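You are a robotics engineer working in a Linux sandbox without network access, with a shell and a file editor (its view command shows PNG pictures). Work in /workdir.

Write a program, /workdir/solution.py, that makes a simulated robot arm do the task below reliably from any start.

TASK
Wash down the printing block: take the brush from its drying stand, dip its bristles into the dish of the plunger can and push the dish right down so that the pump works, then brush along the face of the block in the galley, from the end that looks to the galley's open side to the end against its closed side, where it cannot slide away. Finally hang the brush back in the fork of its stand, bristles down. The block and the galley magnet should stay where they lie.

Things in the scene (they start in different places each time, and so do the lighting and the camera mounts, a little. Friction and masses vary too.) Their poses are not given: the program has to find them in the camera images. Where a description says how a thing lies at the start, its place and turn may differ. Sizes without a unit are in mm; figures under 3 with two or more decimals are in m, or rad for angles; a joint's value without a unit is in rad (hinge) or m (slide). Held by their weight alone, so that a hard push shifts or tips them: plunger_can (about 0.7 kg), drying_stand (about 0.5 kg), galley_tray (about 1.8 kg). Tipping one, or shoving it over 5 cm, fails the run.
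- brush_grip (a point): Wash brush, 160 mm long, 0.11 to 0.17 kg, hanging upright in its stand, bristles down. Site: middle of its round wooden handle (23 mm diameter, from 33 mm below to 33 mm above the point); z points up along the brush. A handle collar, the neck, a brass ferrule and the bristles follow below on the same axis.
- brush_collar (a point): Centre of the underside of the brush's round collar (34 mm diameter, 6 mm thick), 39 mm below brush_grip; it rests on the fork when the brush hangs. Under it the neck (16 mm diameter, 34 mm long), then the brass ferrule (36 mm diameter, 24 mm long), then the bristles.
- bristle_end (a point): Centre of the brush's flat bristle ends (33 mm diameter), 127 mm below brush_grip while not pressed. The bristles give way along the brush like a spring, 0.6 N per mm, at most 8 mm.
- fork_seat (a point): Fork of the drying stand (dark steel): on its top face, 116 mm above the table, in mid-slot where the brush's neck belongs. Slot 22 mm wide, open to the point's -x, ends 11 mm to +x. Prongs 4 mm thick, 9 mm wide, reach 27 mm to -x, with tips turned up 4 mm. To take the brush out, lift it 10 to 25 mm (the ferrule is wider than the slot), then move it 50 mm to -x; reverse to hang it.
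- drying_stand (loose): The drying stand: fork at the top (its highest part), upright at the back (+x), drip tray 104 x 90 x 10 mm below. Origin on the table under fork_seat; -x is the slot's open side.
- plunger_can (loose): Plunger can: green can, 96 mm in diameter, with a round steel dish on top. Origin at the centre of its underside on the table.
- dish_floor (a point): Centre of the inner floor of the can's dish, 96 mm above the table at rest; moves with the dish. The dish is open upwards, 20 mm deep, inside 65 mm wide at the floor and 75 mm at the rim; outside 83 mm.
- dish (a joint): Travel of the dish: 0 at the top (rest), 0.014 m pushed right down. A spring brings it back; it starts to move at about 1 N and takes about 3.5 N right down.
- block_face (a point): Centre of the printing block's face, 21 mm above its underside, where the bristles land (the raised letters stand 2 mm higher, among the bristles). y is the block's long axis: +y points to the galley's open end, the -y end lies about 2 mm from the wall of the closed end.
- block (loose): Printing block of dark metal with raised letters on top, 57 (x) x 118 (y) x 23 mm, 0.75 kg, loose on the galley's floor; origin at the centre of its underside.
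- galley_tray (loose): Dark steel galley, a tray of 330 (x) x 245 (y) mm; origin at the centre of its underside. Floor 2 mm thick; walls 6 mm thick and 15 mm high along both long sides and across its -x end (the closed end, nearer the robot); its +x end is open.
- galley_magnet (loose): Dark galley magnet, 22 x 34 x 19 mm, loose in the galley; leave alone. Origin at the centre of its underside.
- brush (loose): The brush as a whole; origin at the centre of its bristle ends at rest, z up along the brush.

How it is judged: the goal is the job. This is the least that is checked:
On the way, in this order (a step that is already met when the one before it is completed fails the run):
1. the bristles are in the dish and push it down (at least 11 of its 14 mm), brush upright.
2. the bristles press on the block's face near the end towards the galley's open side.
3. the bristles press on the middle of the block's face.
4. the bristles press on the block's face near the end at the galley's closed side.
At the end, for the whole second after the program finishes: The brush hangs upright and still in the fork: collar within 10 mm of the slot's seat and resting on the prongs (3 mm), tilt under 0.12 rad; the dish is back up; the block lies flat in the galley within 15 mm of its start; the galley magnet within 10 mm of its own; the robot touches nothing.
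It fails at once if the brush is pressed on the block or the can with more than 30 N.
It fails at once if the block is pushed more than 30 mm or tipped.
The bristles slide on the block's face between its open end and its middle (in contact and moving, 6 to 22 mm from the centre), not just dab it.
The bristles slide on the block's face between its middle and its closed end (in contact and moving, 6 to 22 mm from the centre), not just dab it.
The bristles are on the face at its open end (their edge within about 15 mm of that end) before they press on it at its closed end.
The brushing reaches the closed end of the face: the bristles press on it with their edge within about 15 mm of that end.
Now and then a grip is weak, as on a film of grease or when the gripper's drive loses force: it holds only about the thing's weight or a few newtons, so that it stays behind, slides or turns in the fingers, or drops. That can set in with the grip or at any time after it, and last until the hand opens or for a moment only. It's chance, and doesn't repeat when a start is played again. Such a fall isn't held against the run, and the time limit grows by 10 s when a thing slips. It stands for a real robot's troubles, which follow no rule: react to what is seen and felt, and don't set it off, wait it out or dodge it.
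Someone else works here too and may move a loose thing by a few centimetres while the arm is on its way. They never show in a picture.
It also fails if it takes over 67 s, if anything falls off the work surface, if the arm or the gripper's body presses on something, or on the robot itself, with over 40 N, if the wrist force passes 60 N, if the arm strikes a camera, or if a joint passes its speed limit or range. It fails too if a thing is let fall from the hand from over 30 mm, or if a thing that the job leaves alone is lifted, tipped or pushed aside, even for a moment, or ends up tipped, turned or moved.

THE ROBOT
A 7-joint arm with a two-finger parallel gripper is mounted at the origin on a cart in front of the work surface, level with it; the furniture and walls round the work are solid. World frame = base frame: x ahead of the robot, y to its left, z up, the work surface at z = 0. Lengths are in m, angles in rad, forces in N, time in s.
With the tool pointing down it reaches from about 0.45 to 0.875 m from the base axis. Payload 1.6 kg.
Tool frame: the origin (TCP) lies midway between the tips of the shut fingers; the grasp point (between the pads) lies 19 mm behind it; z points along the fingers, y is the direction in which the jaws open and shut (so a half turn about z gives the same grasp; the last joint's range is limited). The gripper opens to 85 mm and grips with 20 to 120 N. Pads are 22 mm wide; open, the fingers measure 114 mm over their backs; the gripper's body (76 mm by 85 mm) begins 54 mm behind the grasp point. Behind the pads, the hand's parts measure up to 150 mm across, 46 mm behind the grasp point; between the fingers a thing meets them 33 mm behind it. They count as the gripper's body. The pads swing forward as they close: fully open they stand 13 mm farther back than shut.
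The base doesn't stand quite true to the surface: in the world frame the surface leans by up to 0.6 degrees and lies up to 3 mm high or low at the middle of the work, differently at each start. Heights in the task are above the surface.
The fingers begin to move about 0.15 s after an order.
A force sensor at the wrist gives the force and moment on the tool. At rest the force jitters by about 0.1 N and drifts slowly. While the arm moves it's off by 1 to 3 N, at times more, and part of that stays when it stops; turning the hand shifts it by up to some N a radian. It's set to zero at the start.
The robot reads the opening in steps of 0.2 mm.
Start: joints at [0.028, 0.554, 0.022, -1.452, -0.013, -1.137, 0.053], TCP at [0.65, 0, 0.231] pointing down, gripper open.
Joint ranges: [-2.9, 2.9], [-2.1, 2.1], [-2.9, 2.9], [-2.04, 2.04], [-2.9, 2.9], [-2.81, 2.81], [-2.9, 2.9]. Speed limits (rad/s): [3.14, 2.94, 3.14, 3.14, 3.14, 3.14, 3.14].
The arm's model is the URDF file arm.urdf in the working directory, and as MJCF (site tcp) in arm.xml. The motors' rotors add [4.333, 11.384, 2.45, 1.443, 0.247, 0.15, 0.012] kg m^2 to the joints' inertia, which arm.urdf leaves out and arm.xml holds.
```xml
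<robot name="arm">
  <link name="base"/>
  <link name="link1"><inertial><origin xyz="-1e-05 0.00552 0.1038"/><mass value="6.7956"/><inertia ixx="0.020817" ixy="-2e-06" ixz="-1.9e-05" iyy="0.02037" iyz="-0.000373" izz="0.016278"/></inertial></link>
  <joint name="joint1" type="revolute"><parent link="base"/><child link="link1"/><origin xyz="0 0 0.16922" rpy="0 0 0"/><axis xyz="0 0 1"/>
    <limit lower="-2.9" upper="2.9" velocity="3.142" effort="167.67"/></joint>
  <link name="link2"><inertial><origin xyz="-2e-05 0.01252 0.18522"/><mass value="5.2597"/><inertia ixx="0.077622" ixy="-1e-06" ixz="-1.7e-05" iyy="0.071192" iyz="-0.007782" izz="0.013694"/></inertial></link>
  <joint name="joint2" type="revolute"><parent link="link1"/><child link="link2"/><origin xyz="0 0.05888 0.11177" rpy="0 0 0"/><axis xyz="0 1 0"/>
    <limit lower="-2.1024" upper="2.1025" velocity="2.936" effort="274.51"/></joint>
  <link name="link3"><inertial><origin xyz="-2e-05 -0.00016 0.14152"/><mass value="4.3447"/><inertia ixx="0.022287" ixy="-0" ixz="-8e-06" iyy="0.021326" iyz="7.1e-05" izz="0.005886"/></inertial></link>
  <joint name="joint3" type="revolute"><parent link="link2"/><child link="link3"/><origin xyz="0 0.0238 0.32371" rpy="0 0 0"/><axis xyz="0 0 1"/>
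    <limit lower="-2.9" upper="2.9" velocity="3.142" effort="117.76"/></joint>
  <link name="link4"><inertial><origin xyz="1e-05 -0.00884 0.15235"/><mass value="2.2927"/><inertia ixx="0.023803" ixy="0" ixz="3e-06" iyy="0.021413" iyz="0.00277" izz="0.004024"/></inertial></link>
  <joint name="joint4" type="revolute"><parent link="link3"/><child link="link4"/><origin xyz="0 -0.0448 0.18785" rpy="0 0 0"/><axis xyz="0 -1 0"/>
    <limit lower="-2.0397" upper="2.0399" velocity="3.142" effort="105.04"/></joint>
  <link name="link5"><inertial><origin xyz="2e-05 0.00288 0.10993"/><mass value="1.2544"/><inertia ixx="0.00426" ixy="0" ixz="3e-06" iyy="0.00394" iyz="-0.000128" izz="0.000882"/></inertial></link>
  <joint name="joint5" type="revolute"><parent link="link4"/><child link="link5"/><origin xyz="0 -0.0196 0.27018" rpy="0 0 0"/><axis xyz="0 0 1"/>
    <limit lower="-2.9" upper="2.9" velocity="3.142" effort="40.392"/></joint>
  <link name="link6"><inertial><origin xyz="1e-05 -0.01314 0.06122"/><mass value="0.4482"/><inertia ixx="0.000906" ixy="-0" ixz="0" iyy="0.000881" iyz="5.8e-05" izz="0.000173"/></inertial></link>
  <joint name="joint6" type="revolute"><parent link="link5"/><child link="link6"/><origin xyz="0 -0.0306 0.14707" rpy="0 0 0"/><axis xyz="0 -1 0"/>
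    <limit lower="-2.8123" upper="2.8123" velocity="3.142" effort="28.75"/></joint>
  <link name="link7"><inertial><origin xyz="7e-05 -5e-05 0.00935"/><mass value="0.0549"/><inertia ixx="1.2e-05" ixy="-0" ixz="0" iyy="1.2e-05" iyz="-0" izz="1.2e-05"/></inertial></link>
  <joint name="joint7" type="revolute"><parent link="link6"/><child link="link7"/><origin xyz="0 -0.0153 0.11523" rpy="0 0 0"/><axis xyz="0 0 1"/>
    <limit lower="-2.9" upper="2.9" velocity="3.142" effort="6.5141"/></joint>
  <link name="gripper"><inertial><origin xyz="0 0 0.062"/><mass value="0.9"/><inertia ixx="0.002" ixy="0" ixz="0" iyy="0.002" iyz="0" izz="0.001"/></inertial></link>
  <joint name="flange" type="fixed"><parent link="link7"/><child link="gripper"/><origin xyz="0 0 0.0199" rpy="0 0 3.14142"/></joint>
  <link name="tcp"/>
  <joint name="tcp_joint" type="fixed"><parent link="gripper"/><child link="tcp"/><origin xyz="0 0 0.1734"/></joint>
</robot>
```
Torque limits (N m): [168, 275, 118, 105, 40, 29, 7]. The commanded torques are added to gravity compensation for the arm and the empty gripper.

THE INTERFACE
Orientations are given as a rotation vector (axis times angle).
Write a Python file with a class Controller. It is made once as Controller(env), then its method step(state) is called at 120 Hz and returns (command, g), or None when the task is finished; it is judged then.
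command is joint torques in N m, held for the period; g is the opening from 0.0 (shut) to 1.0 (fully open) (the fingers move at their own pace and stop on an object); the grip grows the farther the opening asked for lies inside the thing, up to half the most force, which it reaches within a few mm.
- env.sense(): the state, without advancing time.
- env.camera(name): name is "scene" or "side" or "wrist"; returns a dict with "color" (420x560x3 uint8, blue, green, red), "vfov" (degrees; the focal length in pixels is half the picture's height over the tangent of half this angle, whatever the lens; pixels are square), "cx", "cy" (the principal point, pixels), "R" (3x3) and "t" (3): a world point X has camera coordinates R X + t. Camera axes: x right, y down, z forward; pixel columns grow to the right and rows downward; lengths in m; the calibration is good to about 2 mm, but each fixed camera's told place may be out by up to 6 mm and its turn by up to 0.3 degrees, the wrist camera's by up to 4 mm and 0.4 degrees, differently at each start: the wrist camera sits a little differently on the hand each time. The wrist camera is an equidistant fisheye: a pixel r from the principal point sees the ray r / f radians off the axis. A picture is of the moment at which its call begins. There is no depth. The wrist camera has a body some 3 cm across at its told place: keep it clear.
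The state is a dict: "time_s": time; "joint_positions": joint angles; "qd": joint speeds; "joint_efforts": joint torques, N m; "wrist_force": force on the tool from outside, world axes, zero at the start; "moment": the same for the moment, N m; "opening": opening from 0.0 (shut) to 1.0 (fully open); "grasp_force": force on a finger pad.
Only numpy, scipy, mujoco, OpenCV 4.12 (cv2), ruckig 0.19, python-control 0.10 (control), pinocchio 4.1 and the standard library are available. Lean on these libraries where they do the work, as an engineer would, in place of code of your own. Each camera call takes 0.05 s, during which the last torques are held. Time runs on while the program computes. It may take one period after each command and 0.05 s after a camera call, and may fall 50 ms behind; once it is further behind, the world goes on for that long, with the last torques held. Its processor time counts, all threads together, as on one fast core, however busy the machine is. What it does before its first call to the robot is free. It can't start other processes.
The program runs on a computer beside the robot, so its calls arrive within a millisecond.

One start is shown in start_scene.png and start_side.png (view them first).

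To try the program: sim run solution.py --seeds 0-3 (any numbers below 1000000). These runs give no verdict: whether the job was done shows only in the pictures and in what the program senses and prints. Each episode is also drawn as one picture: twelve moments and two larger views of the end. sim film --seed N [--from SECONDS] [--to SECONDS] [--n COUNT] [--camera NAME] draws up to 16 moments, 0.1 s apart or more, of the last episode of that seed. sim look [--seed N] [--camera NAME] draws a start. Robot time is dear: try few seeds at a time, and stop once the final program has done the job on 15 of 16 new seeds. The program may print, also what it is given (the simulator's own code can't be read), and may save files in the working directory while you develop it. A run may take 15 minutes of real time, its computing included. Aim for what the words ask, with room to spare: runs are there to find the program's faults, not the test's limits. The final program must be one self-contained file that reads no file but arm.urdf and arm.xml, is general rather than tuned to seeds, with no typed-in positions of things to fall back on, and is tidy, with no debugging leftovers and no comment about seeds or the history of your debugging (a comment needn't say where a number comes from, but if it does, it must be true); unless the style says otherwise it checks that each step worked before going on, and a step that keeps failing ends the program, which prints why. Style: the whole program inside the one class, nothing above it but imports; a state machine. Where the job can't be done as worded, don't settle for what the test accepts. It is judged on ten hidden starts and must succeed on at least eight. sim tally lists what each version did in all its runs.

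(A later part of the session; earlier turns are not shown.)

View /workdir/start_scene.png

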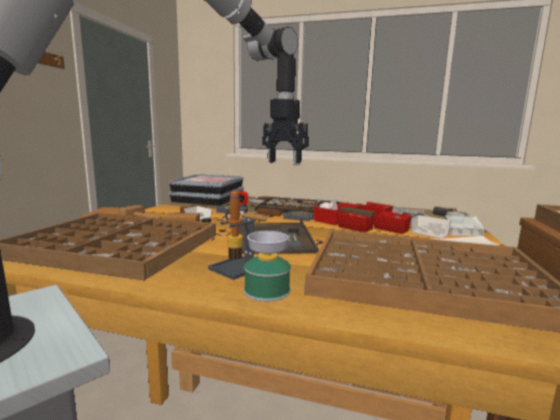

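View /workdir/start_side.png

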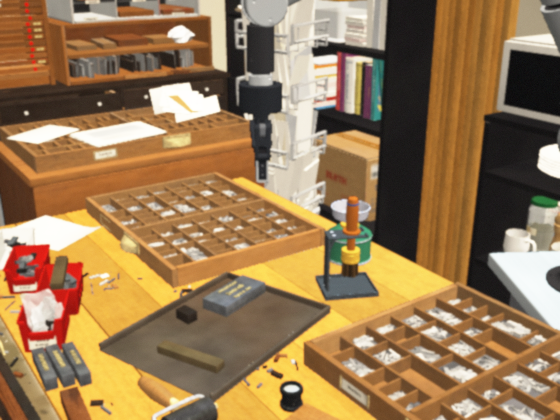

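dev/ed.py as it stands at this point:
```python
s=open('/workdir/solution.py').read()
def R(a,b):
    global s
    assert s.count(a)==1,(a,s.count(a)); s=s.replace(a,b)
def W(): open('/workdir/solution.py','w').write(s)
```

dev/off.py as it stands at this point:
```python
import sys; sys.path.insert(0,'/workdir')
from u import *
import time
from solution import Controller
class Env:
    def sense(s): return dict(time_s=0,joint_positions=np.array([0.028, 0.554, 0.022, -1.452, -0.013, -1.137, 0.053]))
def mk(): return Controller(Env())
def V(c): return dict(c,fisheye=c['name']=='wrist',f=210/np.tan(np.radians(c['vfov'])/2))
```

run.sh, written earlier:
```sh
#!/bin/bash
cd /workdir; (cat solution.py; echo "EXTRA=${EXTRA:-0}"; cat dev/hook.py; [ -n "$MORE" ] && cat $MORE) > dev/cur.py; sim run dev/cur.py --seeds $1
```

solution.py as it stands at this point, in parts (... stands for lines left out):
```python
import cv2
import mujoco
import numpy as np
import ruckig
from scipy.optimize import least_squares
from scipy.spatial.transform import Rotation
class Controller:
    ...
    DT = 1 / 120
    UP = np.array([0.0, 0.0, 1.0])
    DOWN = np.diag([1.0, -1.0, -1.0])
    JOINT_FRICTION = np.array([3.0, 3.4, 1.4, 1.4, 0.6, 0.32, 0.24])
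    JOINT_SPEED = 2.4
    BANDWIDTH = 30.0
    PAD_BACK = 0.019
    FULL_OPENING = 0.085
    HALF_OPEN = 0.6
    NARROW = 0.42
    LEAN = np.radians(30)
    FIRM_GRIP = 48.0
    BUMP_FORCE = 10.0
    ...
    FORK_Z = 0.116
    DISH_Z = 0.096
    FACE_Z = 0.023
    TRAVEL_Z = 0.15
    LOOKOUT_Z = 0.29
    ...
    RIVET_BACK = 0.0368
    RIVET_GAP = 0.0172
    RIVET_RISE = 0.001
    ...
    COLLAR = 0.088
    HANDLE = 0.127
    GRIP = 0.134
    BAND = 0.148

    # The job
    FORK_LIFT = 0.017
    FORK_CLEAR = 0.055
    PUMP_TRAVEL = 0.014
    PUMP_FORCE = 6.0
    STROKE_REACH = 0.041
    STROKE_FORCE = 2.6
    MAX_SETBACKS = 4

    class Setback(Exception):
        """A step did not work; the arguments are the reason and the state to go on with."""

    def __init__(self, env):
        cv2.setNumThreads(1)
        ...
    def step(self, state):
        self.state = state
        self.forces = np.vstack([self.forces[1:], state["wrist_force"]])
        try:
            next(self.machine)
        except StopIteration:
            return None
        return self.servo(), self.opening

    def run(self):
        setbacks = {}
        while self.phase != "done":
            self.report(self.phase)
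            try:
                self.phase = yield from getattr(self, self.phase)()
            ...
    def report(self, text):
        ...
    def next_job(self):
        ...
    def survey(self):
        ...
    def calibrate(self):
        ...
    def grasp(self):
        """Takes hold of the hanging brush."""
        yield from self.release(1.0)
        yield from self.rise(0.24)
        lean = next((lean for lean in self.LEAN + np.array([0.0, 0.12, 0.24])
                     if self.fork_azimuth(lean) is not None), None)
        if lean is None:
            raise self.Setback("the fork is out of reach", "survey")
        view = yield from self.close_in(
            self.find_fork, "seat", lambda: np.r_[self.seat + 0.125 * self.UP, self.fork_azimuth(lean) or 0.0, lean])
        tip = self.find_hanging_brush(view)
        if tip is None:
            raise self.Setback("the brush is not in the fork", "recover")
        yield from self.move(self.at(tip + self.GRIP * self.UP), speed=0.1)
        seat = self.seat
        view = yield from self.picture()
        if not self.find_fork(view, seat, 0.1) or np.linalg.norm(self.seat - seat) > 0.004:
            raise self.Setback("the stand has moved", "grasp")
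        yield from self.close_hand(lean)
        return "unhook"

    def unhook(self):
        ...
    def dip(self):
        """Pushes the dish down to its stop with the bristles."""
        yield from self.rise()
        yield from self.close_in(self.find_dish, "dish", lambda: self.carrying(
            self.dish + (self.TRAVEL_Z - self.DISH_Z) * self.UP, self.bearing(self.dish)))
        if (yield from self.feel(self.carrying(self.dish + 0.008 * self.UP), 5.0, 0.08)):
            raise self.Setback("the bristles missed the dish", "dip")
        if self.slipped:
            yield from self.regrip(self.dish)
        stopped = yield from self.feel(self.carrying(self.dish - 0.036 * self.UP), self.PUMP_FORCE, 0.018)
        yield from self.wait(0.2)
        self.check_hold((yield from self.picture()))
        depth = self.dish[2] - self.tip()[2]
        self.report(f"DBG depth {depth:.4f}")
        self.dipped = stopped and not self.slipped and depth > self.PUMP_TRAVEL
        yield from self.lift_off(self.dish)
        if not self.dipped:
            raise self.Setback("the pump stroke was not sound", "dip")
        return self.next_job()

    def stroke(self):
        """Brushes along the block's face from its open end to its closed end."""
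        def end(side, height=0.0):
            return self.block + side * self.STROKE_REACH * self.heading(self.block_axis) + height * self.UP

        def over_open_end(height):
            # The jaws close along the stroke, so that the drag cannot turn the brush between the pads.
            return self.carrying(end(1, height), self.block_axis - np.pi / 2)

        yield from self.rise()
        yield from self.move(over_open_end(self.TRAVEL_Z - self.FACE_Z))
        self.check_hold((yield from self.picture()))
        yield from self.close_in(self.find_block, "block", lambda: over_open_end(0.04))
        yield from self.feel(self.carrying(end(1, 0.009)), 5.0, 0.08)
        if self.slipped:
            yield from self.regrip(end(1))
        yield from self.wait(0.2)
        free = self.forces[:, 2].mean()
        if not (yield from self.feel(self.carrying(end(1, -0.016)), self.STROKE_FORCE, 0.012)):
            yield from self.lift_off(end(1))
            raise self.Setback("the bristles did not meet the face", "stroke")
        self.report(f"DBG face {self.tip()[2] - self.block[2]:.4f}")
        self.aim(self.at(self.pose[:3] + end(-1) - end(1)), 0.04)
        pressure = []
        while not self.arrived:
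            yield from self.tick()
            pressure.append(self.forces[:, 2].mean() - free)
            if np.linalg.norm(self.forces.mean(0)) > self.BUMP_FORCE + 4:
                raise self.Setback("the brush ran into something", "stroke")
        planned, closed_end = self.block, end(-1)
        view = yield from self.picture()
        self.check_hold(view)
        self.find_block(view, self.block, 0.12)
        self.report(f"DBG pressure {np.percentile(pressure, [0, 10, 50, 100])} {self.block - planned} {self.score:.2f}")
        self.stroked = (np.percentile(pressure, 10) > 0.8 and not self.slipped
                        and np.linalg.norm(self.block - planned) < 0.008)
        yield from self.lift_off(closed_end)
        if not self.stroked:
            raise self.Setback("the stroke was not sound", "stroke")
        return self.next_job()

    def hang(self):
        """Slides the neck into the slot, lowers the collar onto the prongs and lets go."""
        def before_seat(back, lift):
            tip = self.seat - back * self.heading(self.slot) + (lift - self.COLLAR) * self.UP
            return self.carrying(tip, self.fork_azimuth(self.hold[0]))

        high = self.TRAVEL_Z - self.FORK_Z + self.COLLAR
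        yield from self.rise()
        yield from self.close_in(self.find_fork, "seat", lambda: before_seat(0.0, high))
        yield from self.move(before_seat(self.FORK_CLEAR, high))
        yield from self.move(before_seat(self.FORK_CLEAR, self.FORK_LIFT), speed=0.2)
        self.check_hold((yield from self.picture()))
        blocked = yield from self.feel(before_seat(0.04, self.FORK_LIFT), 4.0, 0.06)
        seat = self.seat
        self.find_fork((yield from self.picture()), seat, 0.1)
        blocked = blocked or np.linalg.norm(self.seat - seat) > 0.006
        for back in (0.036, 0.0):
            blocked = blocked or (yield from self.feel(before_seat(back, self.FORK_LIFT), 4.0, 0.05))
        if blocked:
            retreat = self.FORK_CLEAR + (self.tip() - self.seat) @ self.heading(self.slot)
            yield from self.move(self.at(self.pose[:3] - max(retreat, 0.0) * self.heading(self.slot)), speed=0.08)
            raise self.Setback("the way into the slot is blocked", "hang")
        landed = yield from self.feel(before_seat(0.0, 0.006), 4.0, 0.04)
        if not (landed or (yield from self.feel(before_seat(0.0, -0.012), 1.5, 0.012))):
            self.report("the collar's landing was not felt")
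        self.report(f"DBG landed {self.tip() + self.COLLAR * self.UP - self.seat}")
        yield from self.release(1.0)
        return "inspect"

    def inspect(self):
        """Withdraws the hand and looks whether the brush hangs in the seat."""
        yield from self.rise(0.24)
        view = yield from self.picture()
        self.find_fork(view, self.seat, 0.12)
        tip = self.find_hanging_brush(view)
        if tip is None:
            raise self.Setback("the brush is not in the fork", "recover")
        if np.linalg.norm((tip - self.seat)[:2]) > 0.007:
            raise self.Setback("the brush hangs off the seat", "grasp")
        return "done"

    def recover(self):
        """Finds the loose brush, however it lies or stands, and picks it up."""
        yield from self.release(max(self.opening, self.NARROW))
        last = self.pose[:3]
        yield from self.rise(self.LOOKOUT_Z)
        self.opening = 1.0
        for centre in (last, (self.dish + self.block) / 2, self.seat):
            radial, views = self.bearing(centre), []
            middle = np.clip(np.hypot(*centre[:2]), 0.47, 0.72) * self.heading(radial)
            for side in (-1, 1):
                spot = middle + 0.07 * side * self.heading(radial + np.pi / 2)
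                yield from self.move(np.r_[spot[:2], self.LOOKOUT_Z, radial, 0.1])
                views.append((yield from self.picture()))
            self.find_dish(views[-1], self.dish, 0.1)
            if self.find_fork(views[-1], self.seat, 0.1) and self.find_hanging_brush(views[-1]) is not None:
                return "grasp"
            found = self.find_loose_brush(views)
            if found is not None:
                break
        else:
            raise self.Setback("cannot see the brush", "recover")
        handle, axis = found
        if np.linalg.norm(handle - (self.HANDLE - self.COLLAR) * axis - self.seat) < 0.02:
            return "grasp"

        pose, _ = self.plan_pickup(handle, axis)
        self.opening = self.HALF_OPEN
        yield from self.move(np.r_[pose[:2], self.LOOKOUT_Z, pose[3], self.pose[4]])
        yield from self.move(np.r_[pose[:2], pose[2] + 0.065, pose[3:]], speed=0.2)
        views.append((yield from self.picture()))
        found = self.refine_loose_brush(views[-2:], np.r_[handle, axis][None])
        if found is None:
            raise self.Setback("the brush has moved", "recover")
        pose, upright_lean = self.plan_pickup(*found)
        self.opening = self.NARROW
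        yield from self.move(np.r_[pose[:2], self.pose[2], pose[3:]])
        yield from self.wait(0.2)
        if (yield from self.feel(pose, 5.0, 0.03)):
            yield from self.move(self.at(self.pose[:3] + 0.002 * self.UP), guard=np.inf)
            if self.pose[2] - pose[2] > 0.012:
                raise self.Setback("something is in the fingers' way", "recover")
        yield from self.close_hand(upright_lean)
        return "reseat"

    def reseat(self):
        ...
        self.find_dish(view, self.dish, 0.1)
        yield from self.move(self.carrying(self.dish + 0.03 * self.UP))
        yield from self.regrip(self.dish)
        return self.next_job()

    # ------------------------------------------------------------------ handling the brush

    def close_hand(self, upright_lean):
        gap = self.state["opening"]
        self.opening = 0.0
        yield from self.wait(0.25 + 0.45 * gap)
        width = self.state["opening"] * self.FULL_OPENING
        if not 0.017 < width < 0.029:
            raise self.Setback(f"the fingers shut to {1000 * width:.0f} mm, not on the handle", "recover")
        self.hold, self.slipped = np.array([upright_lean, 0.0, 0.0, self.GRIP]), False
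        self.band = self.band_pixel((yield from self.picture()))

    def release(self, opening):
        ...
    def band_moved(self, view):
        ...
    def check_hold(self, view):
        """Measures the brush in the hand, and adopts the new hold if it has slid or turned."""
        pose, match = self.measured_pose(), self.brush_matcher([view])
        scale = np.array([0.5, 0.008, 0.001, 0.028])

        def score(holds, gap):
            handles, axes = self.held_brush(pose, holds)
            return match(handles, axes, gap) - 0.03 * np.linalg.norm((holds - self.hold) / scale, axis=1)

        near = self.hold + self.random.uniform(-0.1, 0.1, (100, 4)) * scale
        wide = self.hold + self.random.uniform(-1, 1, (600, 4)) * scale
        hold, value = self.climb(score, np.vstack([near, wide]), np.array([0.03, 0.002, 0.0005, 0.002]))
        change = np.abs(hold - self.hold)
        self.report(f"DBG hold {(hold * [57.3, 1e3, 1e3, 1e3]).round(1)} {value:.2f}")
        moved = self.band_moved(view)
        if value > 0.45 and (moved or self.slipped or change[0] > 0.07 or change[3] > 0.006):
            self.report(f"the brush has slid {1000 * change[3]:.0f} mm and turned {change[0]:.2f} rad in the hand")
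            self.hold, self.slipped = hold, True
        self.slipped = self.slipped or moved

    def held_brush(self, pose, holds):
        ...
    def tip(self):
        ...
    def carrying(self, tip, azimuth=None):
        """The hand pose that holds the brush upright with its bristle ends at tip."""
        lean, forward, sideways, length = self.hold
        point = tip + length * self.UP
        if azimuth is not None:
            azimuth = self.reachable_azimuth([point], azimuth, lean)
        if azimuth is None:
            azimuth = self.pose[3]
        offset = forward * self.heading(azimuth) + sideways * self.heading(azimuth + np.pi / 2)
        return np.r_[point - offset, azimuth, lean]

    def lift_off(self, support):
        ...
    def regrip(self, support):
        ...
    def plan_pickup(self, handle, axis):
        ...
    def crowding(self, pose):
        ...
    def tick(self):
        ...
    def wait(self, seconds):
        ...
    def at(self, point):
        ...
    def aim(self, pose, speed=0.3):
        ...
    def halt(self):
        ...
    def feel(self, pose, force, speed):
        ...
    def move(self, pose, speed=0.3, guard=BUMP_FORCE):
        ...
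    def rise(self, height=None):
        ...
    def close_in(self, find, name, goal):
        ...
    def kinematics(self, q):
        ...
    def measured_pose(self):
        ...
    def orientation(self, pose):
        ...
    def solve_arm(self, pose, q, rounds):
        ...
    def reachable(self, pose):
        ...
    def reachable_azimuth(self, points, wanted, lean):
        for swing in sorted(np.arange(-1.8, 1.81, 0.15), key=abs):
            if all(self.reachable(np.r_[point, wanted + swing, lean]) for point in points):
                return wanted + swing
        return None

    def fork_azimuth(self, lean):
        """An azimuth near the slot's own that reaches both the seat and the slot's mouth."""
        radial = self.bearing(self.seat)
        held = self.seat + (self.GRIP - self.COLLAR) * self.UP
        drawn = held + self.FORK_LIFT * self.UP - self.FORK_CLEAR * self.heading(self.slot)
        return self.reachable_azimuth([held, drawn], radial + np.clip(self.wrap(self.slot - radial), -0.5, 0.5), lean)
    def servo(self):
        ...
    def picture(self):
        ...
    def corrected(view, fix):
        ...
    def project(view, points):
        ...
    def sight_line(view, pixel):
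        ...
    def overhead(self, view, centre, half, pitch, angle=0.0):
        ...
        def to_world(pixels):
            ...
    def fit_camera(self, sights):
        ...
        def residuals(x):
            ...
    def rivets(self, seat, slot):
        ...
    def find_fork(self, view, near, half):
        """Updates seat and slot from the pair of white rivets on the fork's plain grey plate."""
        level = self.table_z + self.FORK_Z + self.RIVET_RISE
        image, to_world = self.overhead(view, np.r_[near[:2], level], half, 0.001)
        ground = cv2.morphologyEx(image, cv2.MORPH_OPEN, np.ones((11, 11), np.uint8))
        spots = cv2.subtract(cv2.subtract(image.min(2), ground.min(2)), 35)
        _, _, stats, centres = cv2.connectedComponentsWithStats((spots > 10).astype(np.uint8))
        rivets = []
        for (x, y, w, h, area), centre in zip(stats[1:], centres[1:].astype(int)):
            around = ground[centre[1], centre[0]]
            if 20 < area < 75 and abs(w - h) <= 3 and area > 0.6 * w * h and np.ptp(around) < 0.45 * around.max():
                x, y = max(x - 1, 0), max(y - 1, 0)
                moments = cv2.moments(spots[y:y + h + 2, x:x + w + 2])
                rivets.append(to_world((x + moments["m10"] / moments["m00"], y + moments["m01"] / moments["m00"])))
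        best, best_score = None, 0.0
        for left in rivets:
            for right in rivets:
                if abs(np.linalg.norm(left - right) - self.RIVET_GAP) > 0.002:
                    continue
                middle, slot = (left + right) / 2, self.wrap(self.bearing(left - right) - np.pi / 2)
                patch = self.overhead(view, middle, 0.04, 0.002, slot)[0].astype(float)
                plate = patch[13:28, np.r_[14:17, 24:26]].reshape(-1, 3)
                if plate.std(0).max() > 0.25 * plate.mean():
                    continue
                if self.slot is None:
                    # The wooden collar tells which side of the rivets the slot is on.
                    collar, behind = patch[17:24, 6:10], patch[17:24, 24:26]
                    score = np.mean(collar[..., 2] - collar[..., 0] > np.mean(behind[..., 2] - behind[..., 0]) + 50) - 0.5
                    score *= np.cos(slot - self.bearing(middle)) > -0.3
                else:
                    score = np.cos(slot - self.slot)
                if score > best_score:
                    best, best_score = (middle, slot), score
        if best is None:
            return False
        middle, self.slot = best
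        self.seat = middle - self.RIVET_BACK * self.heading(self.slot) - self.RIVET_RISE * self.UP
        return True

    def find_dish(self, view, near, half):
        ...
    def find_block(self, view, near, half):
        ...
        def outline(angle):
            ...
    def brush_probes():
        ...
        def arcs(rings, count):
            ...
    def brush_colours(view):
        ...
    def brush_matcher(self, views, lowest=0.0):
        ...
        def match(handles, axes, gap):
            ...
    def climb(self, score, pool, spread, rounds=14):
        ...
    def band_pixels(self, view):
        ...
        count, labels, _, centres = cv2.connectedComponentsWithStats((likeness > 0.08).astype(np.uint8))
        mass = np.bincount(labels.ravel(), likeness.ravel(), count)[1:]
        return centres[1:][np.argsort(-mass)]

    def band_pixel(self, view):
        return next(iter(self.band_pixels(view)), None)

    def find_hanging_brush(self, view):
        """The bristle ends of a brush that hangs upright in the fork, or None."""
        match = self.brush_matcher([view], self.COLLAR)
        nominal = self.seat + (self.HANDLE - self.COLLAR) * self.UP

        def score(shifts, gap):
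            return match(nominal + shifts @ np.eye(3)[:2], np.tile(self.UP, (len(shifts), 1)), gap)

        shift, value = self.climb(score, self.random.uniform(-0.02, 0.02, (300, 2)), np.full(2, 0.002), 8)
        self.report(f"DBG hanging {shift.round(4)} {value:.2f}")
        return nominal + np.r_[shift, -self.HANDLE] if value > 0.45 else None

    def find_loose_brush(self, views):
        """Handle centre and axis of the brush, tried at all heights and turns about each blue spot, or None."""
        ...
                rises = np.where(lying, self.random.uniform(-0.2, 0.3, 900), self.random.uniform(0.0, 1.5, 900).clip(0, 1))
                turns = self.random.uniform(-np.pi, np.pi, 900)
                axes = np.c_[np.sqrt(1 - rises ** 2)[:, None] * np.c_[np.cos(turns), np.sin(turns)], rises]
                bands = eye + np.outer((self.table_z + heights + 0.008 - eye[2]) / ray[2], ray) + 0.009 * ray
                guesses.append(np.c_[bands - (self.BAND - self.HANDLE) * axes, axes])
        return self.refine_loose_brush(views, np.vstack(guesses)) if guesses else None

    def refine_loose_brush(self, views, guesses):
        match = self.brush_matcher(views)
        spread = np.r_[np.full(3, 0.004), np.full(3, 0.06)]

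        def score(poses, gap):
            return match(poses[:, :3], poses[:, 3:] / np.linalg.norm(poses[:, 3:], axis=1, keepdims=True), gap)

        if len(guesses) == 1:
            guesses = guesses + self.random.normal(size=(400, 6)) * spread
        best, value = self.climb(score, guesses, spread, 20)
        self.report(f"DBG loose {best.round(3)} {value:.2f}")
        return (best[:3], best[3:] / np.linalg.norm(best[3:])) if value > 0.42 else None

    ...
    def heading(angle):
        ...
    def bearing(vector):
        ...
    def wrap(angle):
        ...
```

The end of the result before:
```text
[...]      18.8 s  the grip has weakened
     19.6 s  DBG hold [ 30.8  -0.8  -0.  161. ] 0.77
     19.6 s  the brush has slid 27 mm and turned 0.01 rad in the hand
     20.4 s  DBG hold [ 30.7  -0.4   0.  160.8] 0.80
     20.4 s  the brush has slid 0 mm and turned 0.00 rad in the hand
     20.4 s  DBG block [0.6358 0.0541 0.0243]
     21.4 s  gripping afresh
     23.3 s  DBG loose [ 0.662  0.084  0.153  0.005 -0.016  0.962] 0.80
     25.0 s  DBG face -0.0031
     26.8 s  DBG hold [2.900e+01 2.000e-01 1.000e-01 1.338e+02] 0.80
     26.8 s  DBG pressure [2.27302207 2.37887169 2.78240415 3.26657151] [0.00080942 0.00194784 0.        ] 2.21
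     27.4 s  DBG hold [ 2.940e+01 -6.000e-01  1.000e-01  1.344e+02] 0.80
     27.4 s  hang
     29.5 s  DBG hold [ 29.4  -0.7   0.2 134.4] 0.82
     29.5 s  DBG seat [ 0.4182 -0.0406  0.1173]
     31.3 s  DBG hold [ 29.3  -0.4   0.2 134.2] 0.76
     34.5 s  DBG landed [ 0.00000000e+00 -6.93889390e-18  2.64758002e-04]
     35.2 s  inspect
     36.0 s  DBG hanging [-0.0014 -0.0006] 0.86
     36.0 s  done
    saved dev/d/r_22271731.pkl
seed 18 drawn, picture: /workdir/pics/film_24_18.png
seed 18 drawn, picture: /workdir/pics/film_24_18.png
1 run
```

```bash
cd /workdir/dev && python - <<'E'
from ed import *
import ed
R('''                    # The wooden collar tells which side of the rivets the slot is on.
                    collar, behind = patch[17:24, 6:10], patch[17:24, 24:26]
                    score = np.mean(collar[..., 2] - collar[..., 0] > np.mean(behind[..., 2] - behind[..., 0]) + 50) - 0.5
                    score *= np.cos(slot - self.bearing(middle)) > -0.3
''','''                    # The hanging brush tells which side of the rivets the slot is on.
                    score = self.match_hanging_brush(view, seat)[1] - 0.35
''')
R('''                patch = self.overhead(view, middle, 0.04, 0.002, slot)[0].astype(float)
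                plate = patch[13:28, np.r_[14:17, 24:26]].reshape(-1, 3)
''','''                seat = middle - self.RIVET_BACK * self.heading(slot) - self.RIVET_RISE * self.UP
                patch = self.overhead(view, middle, 0.014, 0.002, slot)[0]
                plate = patch[:, np.r_[2:4, 11:13]].reshape(-1, 3)
''')
R("best, best_score = (middle, slot), score","best, best_score = (seat, slot), score")
R('''        middle, self.slot = best
        self.seat = middle - self.RIVET_BACK * self.heading(self.slot) - self.RIVET_RISE * self.UP
''','''        self.seat, self.slot = best
''')
R('''    def find_hanging_brush(self, view):
        """The bristle ends of a brush that hangs upright in the fork, or None."""
        match = self.brush_matcher([view], self.COLLAR)
        nominal = self.seat + (self.HANDLE - self.COLLAR) * self.UP
''','''    def find_hanging_brush(self, view):
        """The bristle ends of a brush that hangs upright in the fork, or None."""
        tip, value = self.match_hanging_brush(view, self.seat)
        return tip if value > 0.45 else None

    def match_hanging_brush(self, view, seat):
        match = self.brush_matcher([view], self.COLLAR)
        nominal = seat + (self.HANDLE - self.COLLAR) * self.UP
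''')
R("return nominal + np.r_[shift, -self.HANDLE] if value > 0.45 else None","return nominal + np.r_[shift, -self.HANDLE], value")
R('''        lean = next((lean for lean in self.LEAN + np.array([0.0, 0.12, 0.24])
                     if self.fork_azimuth(lean) is not None), None)
        if lean is None:
            raise self.Setback("the fork is out of reach", "survey")
''','''        mouth = self.fork_points()[1]
        for lean in self.LEAN + np.array([0.0, 0.1, 0.2]):
            if self.reachable(np.r_[mouth, self.bearing(mouth), lean]):
                break
''')
R("self.fork_azimuth(lean) or 0.0, lean]","self.fork_azimuth(lean), lean]")
R('''        return None

    def fork_azimuth(self, lean):
        """An azimuth near the slot's own that reaches both the seat and the slot's mouth."""
        radial = self.bearing(self.seat)
        held = self.seat + (self.GRIP - self.COLLAR) * self.UP
        drawn = held + self.FORK_LIFT * self.UP - self.FORK_CLEAR * self.heading(self.slot)
        return self.reachable_azimuth([held, drawn], radial + np.clip(self.wrap(self.slot - radial), -0.5, 0.5), lean)
''','''        raise self.Setback("the place is out of reach", self.phase)

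    def fork_points(self):
        """The grasp point with the brush in the seat, and with the brush before the slot's mouth."""
        seated = self.seat + (self.GRIP - self.COLLAR) * self.UP
        return seated, seated + self.FORK_LIFT * self.UP - self.FORK_CLEAR * self.heading(self.slot)

    def fork_azimuth(self, lean):
        radial = self.bearing(self.seat)
        wanted = radial + np.clip(self.wrap(self.slot - radial), -0.5, 0.5)
        return self.reachable_azimuth(self.fork_points(), wanted, lean)
''')
R('''        if azimuth is not None:
            azimuth = self.reachable_azimuth([point], azimuth, lean)
        if azimuth is None:
            azimuth = self.pose[3]
''','''        azimuth = self.pose[3] if azimuth is None else self.reachable_azimuth([point], azimuth, lean)
''')
R('''        self.report(f"DBG face''','''        yield from self.wait(0.15)
        shortfall = self.STROKE_FORCE - (self.forces[:, 2].mean() - free)
        yield from self.move(self.at(self.pose[:3] - np.clip(shortfall / self.BRISTLE_SPRING, -0.003, 0.003) * self.UP))
        self.report(f"DBG face''')
R("    STROKE_FORCE = 2.6\n","    STROKE_FORCE = 2.8\n    BRISTLE_SPRING = 600.0\n")
R("self.carrying(end(1, -0.016)), self.STROKE_FORCE, 0.012)","self.carrying(end(1, -0.016)), 0.8 * self.STROKE_FORCE, 0.012)")
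R('''        if blocked:
            retreat = self.FORK_CLEAR + (self.tip() - self.seat) @ self.heading(self.slot)
            yield from self.move(self.at(self.pose[:3] - max(retreat, 0.0) * self.heading(self.slot)), speed=0.08)
            raise self.Setback("the way into the slot is blocked", "hang")
        landed = yield from self.feel(before_seat(0.0, 0.006), 4.0, 0.04)
        if not (landed or (yield from self.feel(before_seat(0.0, -0.012), 1.5, 0.012))):
            self.report("the collar's landing was not felt")
        self.report(f"DBG landed {self.tip() + self.COLLAR * self.UP - self.seat}")
        yield from self.release(1.0)
        return "inspect"
''','''        if not blocked:
            landed = ((yield from self.feel(before_seat(0.0, 0.006), 4.0, 0.04))
                      or (yield from self.feel(before_seat(0.0, -0.01), 1.5, 0.012))
                      or self.find_hanging_brush((yield from self.picture())) is not None)
            if landed:
                self.report(f"DBG landed {self.tip() + self.COLLAR * self.UP - self.seat}")
                yield from self.release(1.0)
                return "inspect"
            yield from self.move(before_seat(0.0, self.FORK_LIFT), speed=0.05)
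        retreat = self.FORK_CLEAR + (self.tip() - self.seat) @ self.heading(self.slot)
        yield from self.move(self.at(self.pose[:3] - max(retreat, 0.0) * self.heading(self.slot)), speed=0.08)
        raise self.Setback("the way into the slot is blocked" if blocked else "the collar found no rest", "hang")
''')
R("self.release(max(self.opening, self.NARROW))","self.release(np.clip(self.state[\"opening\"] + 0.15, self.NARROW, 1.0))")
R('''        yield from self.close_hand(upright_lean)
        return "reseat"
''','''        yield from self.close_hand(upright_lean)
        standing = found[1][2] > 0.99 and abs(upright_lean - self.LEAN) < 0.1
        return self.next_job() if standing else "reseat"
''')
W()
E
cd ..; cat > dev/t5.py <<'E'
from off import *
for fn in sorted(glob.glob('dev/d/r_*')):
    P,L,T=pickle.load(open(fn,'rb')); P=[p for p in P if p['name']=='wrist']
    C=mk(); o=[]; C.report=lambda t:o.append(t.split()[-1]); t=time.time(); ok=C.find_fork(P[1],P[1]['pose'],.28); t=time.time()-t
    print(ok,o,'%.2f'%t,C.slot and round(C.slot,3),P[-1]['mem'].get('slot'), [int(C.find_fork(p,p['mem']['seat'],.14)) for p in P[2:] if 'seat' in p['mem'] and np.linalg.norm((p['pose'][:3]-p['mem']['seat'])[:2])<.05])
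E
OMP_NUM_THREADS=1 python dev/t5.py
cat > dev/mv.py <<'E'

Base2=Controller
class Controller(Base2):
    seen=()
    def once(s,k):
        if k in s.seen: return False
        s.seen+=(k,); print('INJECTED',k); return True
    def grasp(s):
        if s.once('g'): s.seat=s.seat+[.025,.025,0]; s.slot+=.15
        return (yield from super().grasp())
    def hang(s):
        if s.once('h'): s.seat=s.seat+[.035,-.015,0]; s.slot-=.15
        return (yield from super().hang())
    def stroke(s):
        if s.once('s'): s.block=s.block+[.03,-.03,0]
        return (yield from super().stroke())
    def close_in(s,find,name,goal):
        v=yield from super().close_in(find,name,goal)
        if name=='dish' and s.once('d'):
            s.dish=s.dish+[0,.03,0]; yield from s.move(goal())
        return v
E
MORE=dev/mv.py dev/run.sh 19 | grep -v "DBG band\|DBG hold"
```

```text
True ['0.15', '0.78'] 0.06 -0.481 -0.4817815293235226 [1, 1, 1, 1, 1, 1, 1, 1, 1]
True ['0.23', '0.77'] 0.06 -0.477 -0.47435278812644643 [1, 1, 1, 1, 1, 1, 1, 1, 1, 1, 1]
True ['0.23', '0.60'] 0.05 -0.191 -0.19109136887791767 [1, 1, 1, 1, 1, 1, 1, 1, 1, 1, 1]
True ['0.21', '0.56'] 0.05 0.026 0.01527173384551972 [1, 1, 1, 1, 1, 1, 1, 1, 1, 1, 1]
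True ['0.45', '0.45'] 0.06 0.16 0.1605910630638867 [1, 1, 1, 1, 1, 1, 1, 1, 1, 1, 1]
True ['0.26', '0.82'] 0.06 -0.028 None []
True ['0.15', '0.79'] 0.06 0.315 0.3218358053927939 [1, 1, 1, 1, 1, 1, 1, 1, 1, 1]
True ['0.25', '0.84'] 0.06 -0.028 -0.018699025542405323 [1, 1, 1, 1, 1, 1, 1, 1, 1, 1]
True ['0.15', '0.72'] 0.06 -0.163 -0.1588793901225296 [1, 1, 1, 1, 1, 1, 1, 1, 1, 1]
True ['0.19', '0.79'] 0.06 0.225 0.22817266882817533 [1, 1, 1, 1, 1, 1, 1, 1, 1, 1]
True ['0.14', '0.76'] 0.06 -0.321 -0.3244515256515541 [1, 1, 1, 1, 1, 1, 1, 1, 1]
True ['0.24', '0.71'] 0.06 0.193 0.20114397143125817 [1, 1, 1, 1, 1, 1, 1, 1, 1]
True ['0.15', '0.65'] 0.06 -0.141 -0.14825459098261984 [1, 1, 1, 1, 1, 1, 1, 1, 1]
True ['0.25', '0.78'] 0.05 -0.399 -0.4056315483841484 [1, 1, 1, 1, 1, 1, 1, 1, 1]
True ['0.27', '0.75'] 0.06 -0.272 -0.26486966575067283 [1, 1, 1, 1, 1, 1, 1, 1, 1]
True ['0.24', '0.67'] 0.06 0.168 0.17127451106188607 [1, 1, 1, 1, 1, 1, 1, 1, 1]
True ['0.16', '0.57'] 0.06 0.105 0.10370684862253832 [1, 1, 1, 1, 1, 1, 1, 1, 1]
True ['0.14', '0.51'] 0.06 -0.204 -0.20514890204431602 [1, 1, 1, 1, 1, 1, 1, 1, 1]
True ['0.16', '0.64'] 0.06 -0.064 -0.057575036059745344 [1, 1, 1, 1, 1, 1, 1, 1, 1]
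True ['0.20', '0.77'] 0.06 0.319 0.3363429549964505 [1, 1, 1, 1, 1, 1, 1, 1, 1]
seed 19: ran (41.48 s, 0.05 s of it while the program computed)
  peaks (forces smoothed over 0.04 s; joint_speed as a share of its limit): {'wrist_N': 8.03, 'joint_speed': 0.47}
  printed:
      0.0 s  survey
      1.3 s  DBG hanging [0.0417 0.0327] 0.23
      1.3 s  DBG hanging [ 0.0003 -0.0007] 0.84
      1.3 s  calibrate
      6.0 s  DBG cal [-0.0014, 0.0007, 0.0006, -0.0009, -0.002, 0.003, 0.4468, -0.1551, 0.1155, -0.4478] 0.8
      6.0 s  grasp
    INJECTED g
      7.3 s  DBG seat [ 0.4465 -0.1553  0.1155]
      8.0 s  DBG seat [ 0.4466 -0.1552  0.1155]
      8.2 s  DBG hanging [ 0.0001 -0.0004] 0.67
     10.1 s  unhook
     11.6 s  dip
     13.4 s  DBG dish [0.4395 0.0371 0.0955]
    INJECTED d
     16.2 s  DBG depth 0.0018
     16.7 s  dip: the pump stroke was not sound
     16.7 s  dip
     17.4 s  DBG dish [0.4395 0.0369 0.0955]
     18.1 s  DBG dish [0.4395 0.037  0.0955]
     21.3 s  DBG depth 0.0213
     22.0 s  stroke
    INJECTED s
     24.9 s  DBG block [0.6535 0.0539 0.0225]
     25.6 s  DBG block [0.6542 0.0543 0.0225]
     28.0 s  DBG face -0.0009
     29.9 s  DBG pressure [1.9493002  2.15915088 2.39232976 2.85928106] [-0.00064302  0.00135861  0.        ] 2.64
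     30.4 s  hang
    INJECTED h
     33.1 s  DBG seat [ 0.447  -0.1554  0.1155]
     33.8 s  DBG seat [ 0.4469 -0.1553  0.1155]
     38.6 s  DBG landed [0.         0.         0.00016476]
     39.3 s  inspect
     40.1 s  DBG hanging [-0.0003  0.0005] 0.65
     40.1 s  done
    saved dev/d/r_22283103.pkl
seed 19 drawn, picture: /workdir/pics/film_25_19.png
1 run
```

```bash
cd /workdir/dev && python - <<'E'
from ed import *
import ed,re
R("return match(nominal + shifts @ np.eye(3)[:2], np.tile(self.UP, (len(shifts), 1)), gap)",
  "handles = nominal + np.c_[shifts, np.zeros(len(shifts))]\n            return match(handles, np.tile(self.UP, (len(shifts), 1)), gap) * (np.abs(shifts).max(1) < 0.022)")
R('''self.report(f"DBG depth {depth:.4f}")''','''self.report(f"dish and bristles gave {1000 * depth:.0f} mm")''')
R('''self.report(f"DBG pressure {np.percentile(pressure, [0, 10, 50, 100])} {self.block - planned} {self.score:.2f}")
        self.stroked = (np.percentile(pressure, 10) > 0.8 and not self.slipped
                        and np.linalg.norm(self.block - planned) < 0.008)
''','''self.report(f"stroked with {min(pressure):.1f} to {max(pressure):.1f} N")
        self.stroked = (np.percentile(pressure, 10) > 0.8 and not self.slipped
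                        and np.linalg.norm(self.block - planned) < 0.008)
''')
R('''        if np.linalg.norm((tip - self.seat)[:2]) > 0.007:
''','''        offset = np.linalg.norm((tip - self.seat)[:2])
        self.report(f"the brush hangs {1000 * offset:.1f} mm from the seat")
        if offset > 0.007:
''')
R('''            self.report(f"the brush has slid {1000 * change[3]:.0f} mm and turned {change[0]:.2f} rad in the hand")
''','''            if not self.slipped or moved:
                self.report(f"the brush has slid {1000 * change[3]:.0f} mm and turned {change[0]:.2f} rad in the hand")
''')
R('''    def match_hanging_brush(self, view, seat):
''','''    def match_hanging_brush(self, view, seat):
        """Where the bristle ends of a brush hanging near seat fit the view best, and the score."""
''')
R('''    def refine_loose_brush(self, views, guesses):
''','''    def refine_loose_brush(self, views, guesses):
        """The best handle centre and axis near the guesses, or None if nothing fits."""
''')
R('''    def close_hand(self, upright_lean):
''','''    def close_hand(self, upright_lean):
        """Shuts the fingers on the handle and notes the hold."""
''')
ed.s=re.sub(r'\n *self\.report\(f"DBG.*','',ed.s); ed.s=re.sub(r'\n *self\.score = .*','',ed.s)
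W()
E
cd ..; grep -n "DBG\|self.score" solution.py; awk 'length>120{print FILENAME": "FNR}' solution.py; python -m pyflakes solution.py; sim run solution.py --seeds 100-107
```

```text
solution.py: 834
solution.py: 879
solution.py: 924
seed 100: ran (35.1 s, 0.06 s of it while the program computed)
  peaks (forces smoothed over 0.04 s; joint_speed as a share of its limit): {'wrist_N': 5.81, 'joint_speed': 0.47}
  printed:
      0.0 s  survey
      1.3 s  calibrate
      6.2 s  grasp
      9.7 s  unhook
     11.2 s  dip
     16.4 s  dish and bristles gave 22 mm
     17.1 s  stroke
     24.7 s  stroked with 2.2 to 3.3 N
     25.2 s  hang
     33.0 s  inspect
     33.8 s  the brush hangs 0.7 mm from the seat
     33.8 s  done
seed 101: ran (34.62 s, 0.06 s of it while the program computed)
  peaks (forces smoothed over 0.04 s; joint_speed as a share of its limit): {'wrist_N': 6.49, 'joint_speed': 0.47}
  printed:
      0.0 s  survey
      1.3 s  calibrate
      6.0 s  grasp
      9.6 s  unhook
     11.1 s  dip
     16.4 s  dish and bristles gave 23 mm
     17.1 s  stroke
     24.2 s  stroked with 2.2 to 3.0 N
     24.7 s  hang
     32.5 s  inspect
     33.3 s  the brush hangs 0.5 mm from the seat
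     33.3 s  done
seed 102: ran (35.46 s, 0.06 s of it while the program computed)
  peaks (forces smoothed over 0.04 s; joint_speed as a share of its limit): {'wrist_N': 6.66, 'joint_speed': 0.46}; upsets: ['plunger_can was moved 26 mm at 7.8 s']
  printed:
      0.0 s  survey
      1.3 s  calibrate
      6.2 s  grasp
      9.3 s  unhook
     10.8 s  dip
     17.2 s  dish and bristles gave 23 mm
     17.9 s  stroke
     25.4 s  stroked with 1.9 to 3.1 N
     25.9 s  hang
     33.3 s  inspect
     34.1 s  the brush hangs 0.2 mm from the seat
     34.1 s  done
seed 103: ran (35.53 s, 0.05 s of it while the program computed)
  peaks (forces smoothed over 0.04 s; joint_speed as a share of its limit): {'wrist_N': 6.52, 'joint_speed': 0.45}; upsets: ['plunger_can was moved 18 mm at 4.4 s']
  printed:
      0.0 s  survey
      1.3 s  calibrate
      6.1 s  grasp
      9.9 s  unhook
     11.3 s  dip
     17.1 s  dish and bristles gave 22 mm
     17.8 s  stroke
     25.1 s  stroked with 2.1 to 2.7 N
     25.6 s  hang
     33.4 s  inspect
     34.2 s  the brush hangs 0.3 mm from the seat
     34.2 s  done
seed 104: ran (34.36 s)
  peaks (forces smoothed over 0.04 s; joint_speed as a share of its limit): {'wrist_N': 6.29, 'joint_speed': 0.47}
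  printed:
      0.0 s  survey
      1.3 s  calibrate
      6.1 s  grasp
      9.2 s  unhook
     10.7 s  dip
     16.0 s  dish and bristles gave 23 mm
     16.7 s  stroke
     23.9 s  stroked with 2.4 to 3.4 N
     24.4 s  hang
     32.2 s  inspect
     33.0 s  the brush hangs 0.5 mm from the seat
     33.0 s  done
seed 105: ran (35.38 s)
  peaks (forces smoothed over 0.04 s; joint_speed as a share of its limit): {'wrist_N': 6.16, 'joint_speed': 0.45}
  printed:
      0.0 s  survey
      1.3 s  calibrate
      6.1 s  grasp
      9.7 s  unhook
     11.2 s  dip
     16.6 s  dish and bristles gave 22 mm
     17.2 s  stroke
     24.9 s  stroked with 2.4 to 3.2 N
     25.4 s  hang
     33.2 s  inspect
     34.0 s  the brush hangs 0.2 mm from the seat
     34.0 s  done
seed 106: ran (36.0 s)
  peaks (forces smoothed over 0.04 s; joint_speed as a share of its limit): {'wrist_N': 7.82, 'joint_speed': 0.49}
  printed:
      0.0 s  survey
      1.3 s  calibrate
      6.0 s  grasp
      9.4 s  unhook
     10.9 s  dip
     12.6 s  the grip has weakened
     13.8 s  gripping afresh
     17.6 s  dish and bristles gave 22 mm
     18.3 s  stroke
     25.5 s  stroked with 2.2 to 3.0 N
     26.0 s  hang
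     33.9 s  inspect
     34.6 s  the brush hangs 0.5 mm from the seat
     34.6 s  done
seed 107: ran (35.11 s, 0.06 s of it while the program computed)
  peaks (forces smoothed over 0.04 s; joint_speed as a share of its limit): {'wrist_N': 6.84, 'joint_speed': 0.47}
  printed:
      0.0 s  survey
      1.3 s  calibrate
      6.1 s  grasp
      9.6 s  unhook
     11.1 s  dip
     16.4 s  dish and bristles gave 23 mm
     17.1 s  stroke
     24.3 s  stroked with 2.3 to 3.4 N
     24.9 s  hang
     33.0 s  inspect
     33.8 s  the brush hangs 0.6 mm from the seat
     33.8 s  done
seed 100 drawn, picture: /workdir/pics/film_33_100.png
seed 101 drawn, picture: /workdir/pics/film_33_101.png
seed 102 drawn, picture: /workdir/pics/film_33_102.png
seed 103 drawn, picture: /workdir/pics/film_33_103.png
seed 104 drawn, picture: /workdir/pics/film_33_104.png
seed 105 drawn, picture: /workdir/pics/film_33_105.png
seed 106 drawn, picture: /workdir/pics/film_33_106.png
seed 107 drawn, picture: /workdir/pics/film_33_107.png
8 run
```

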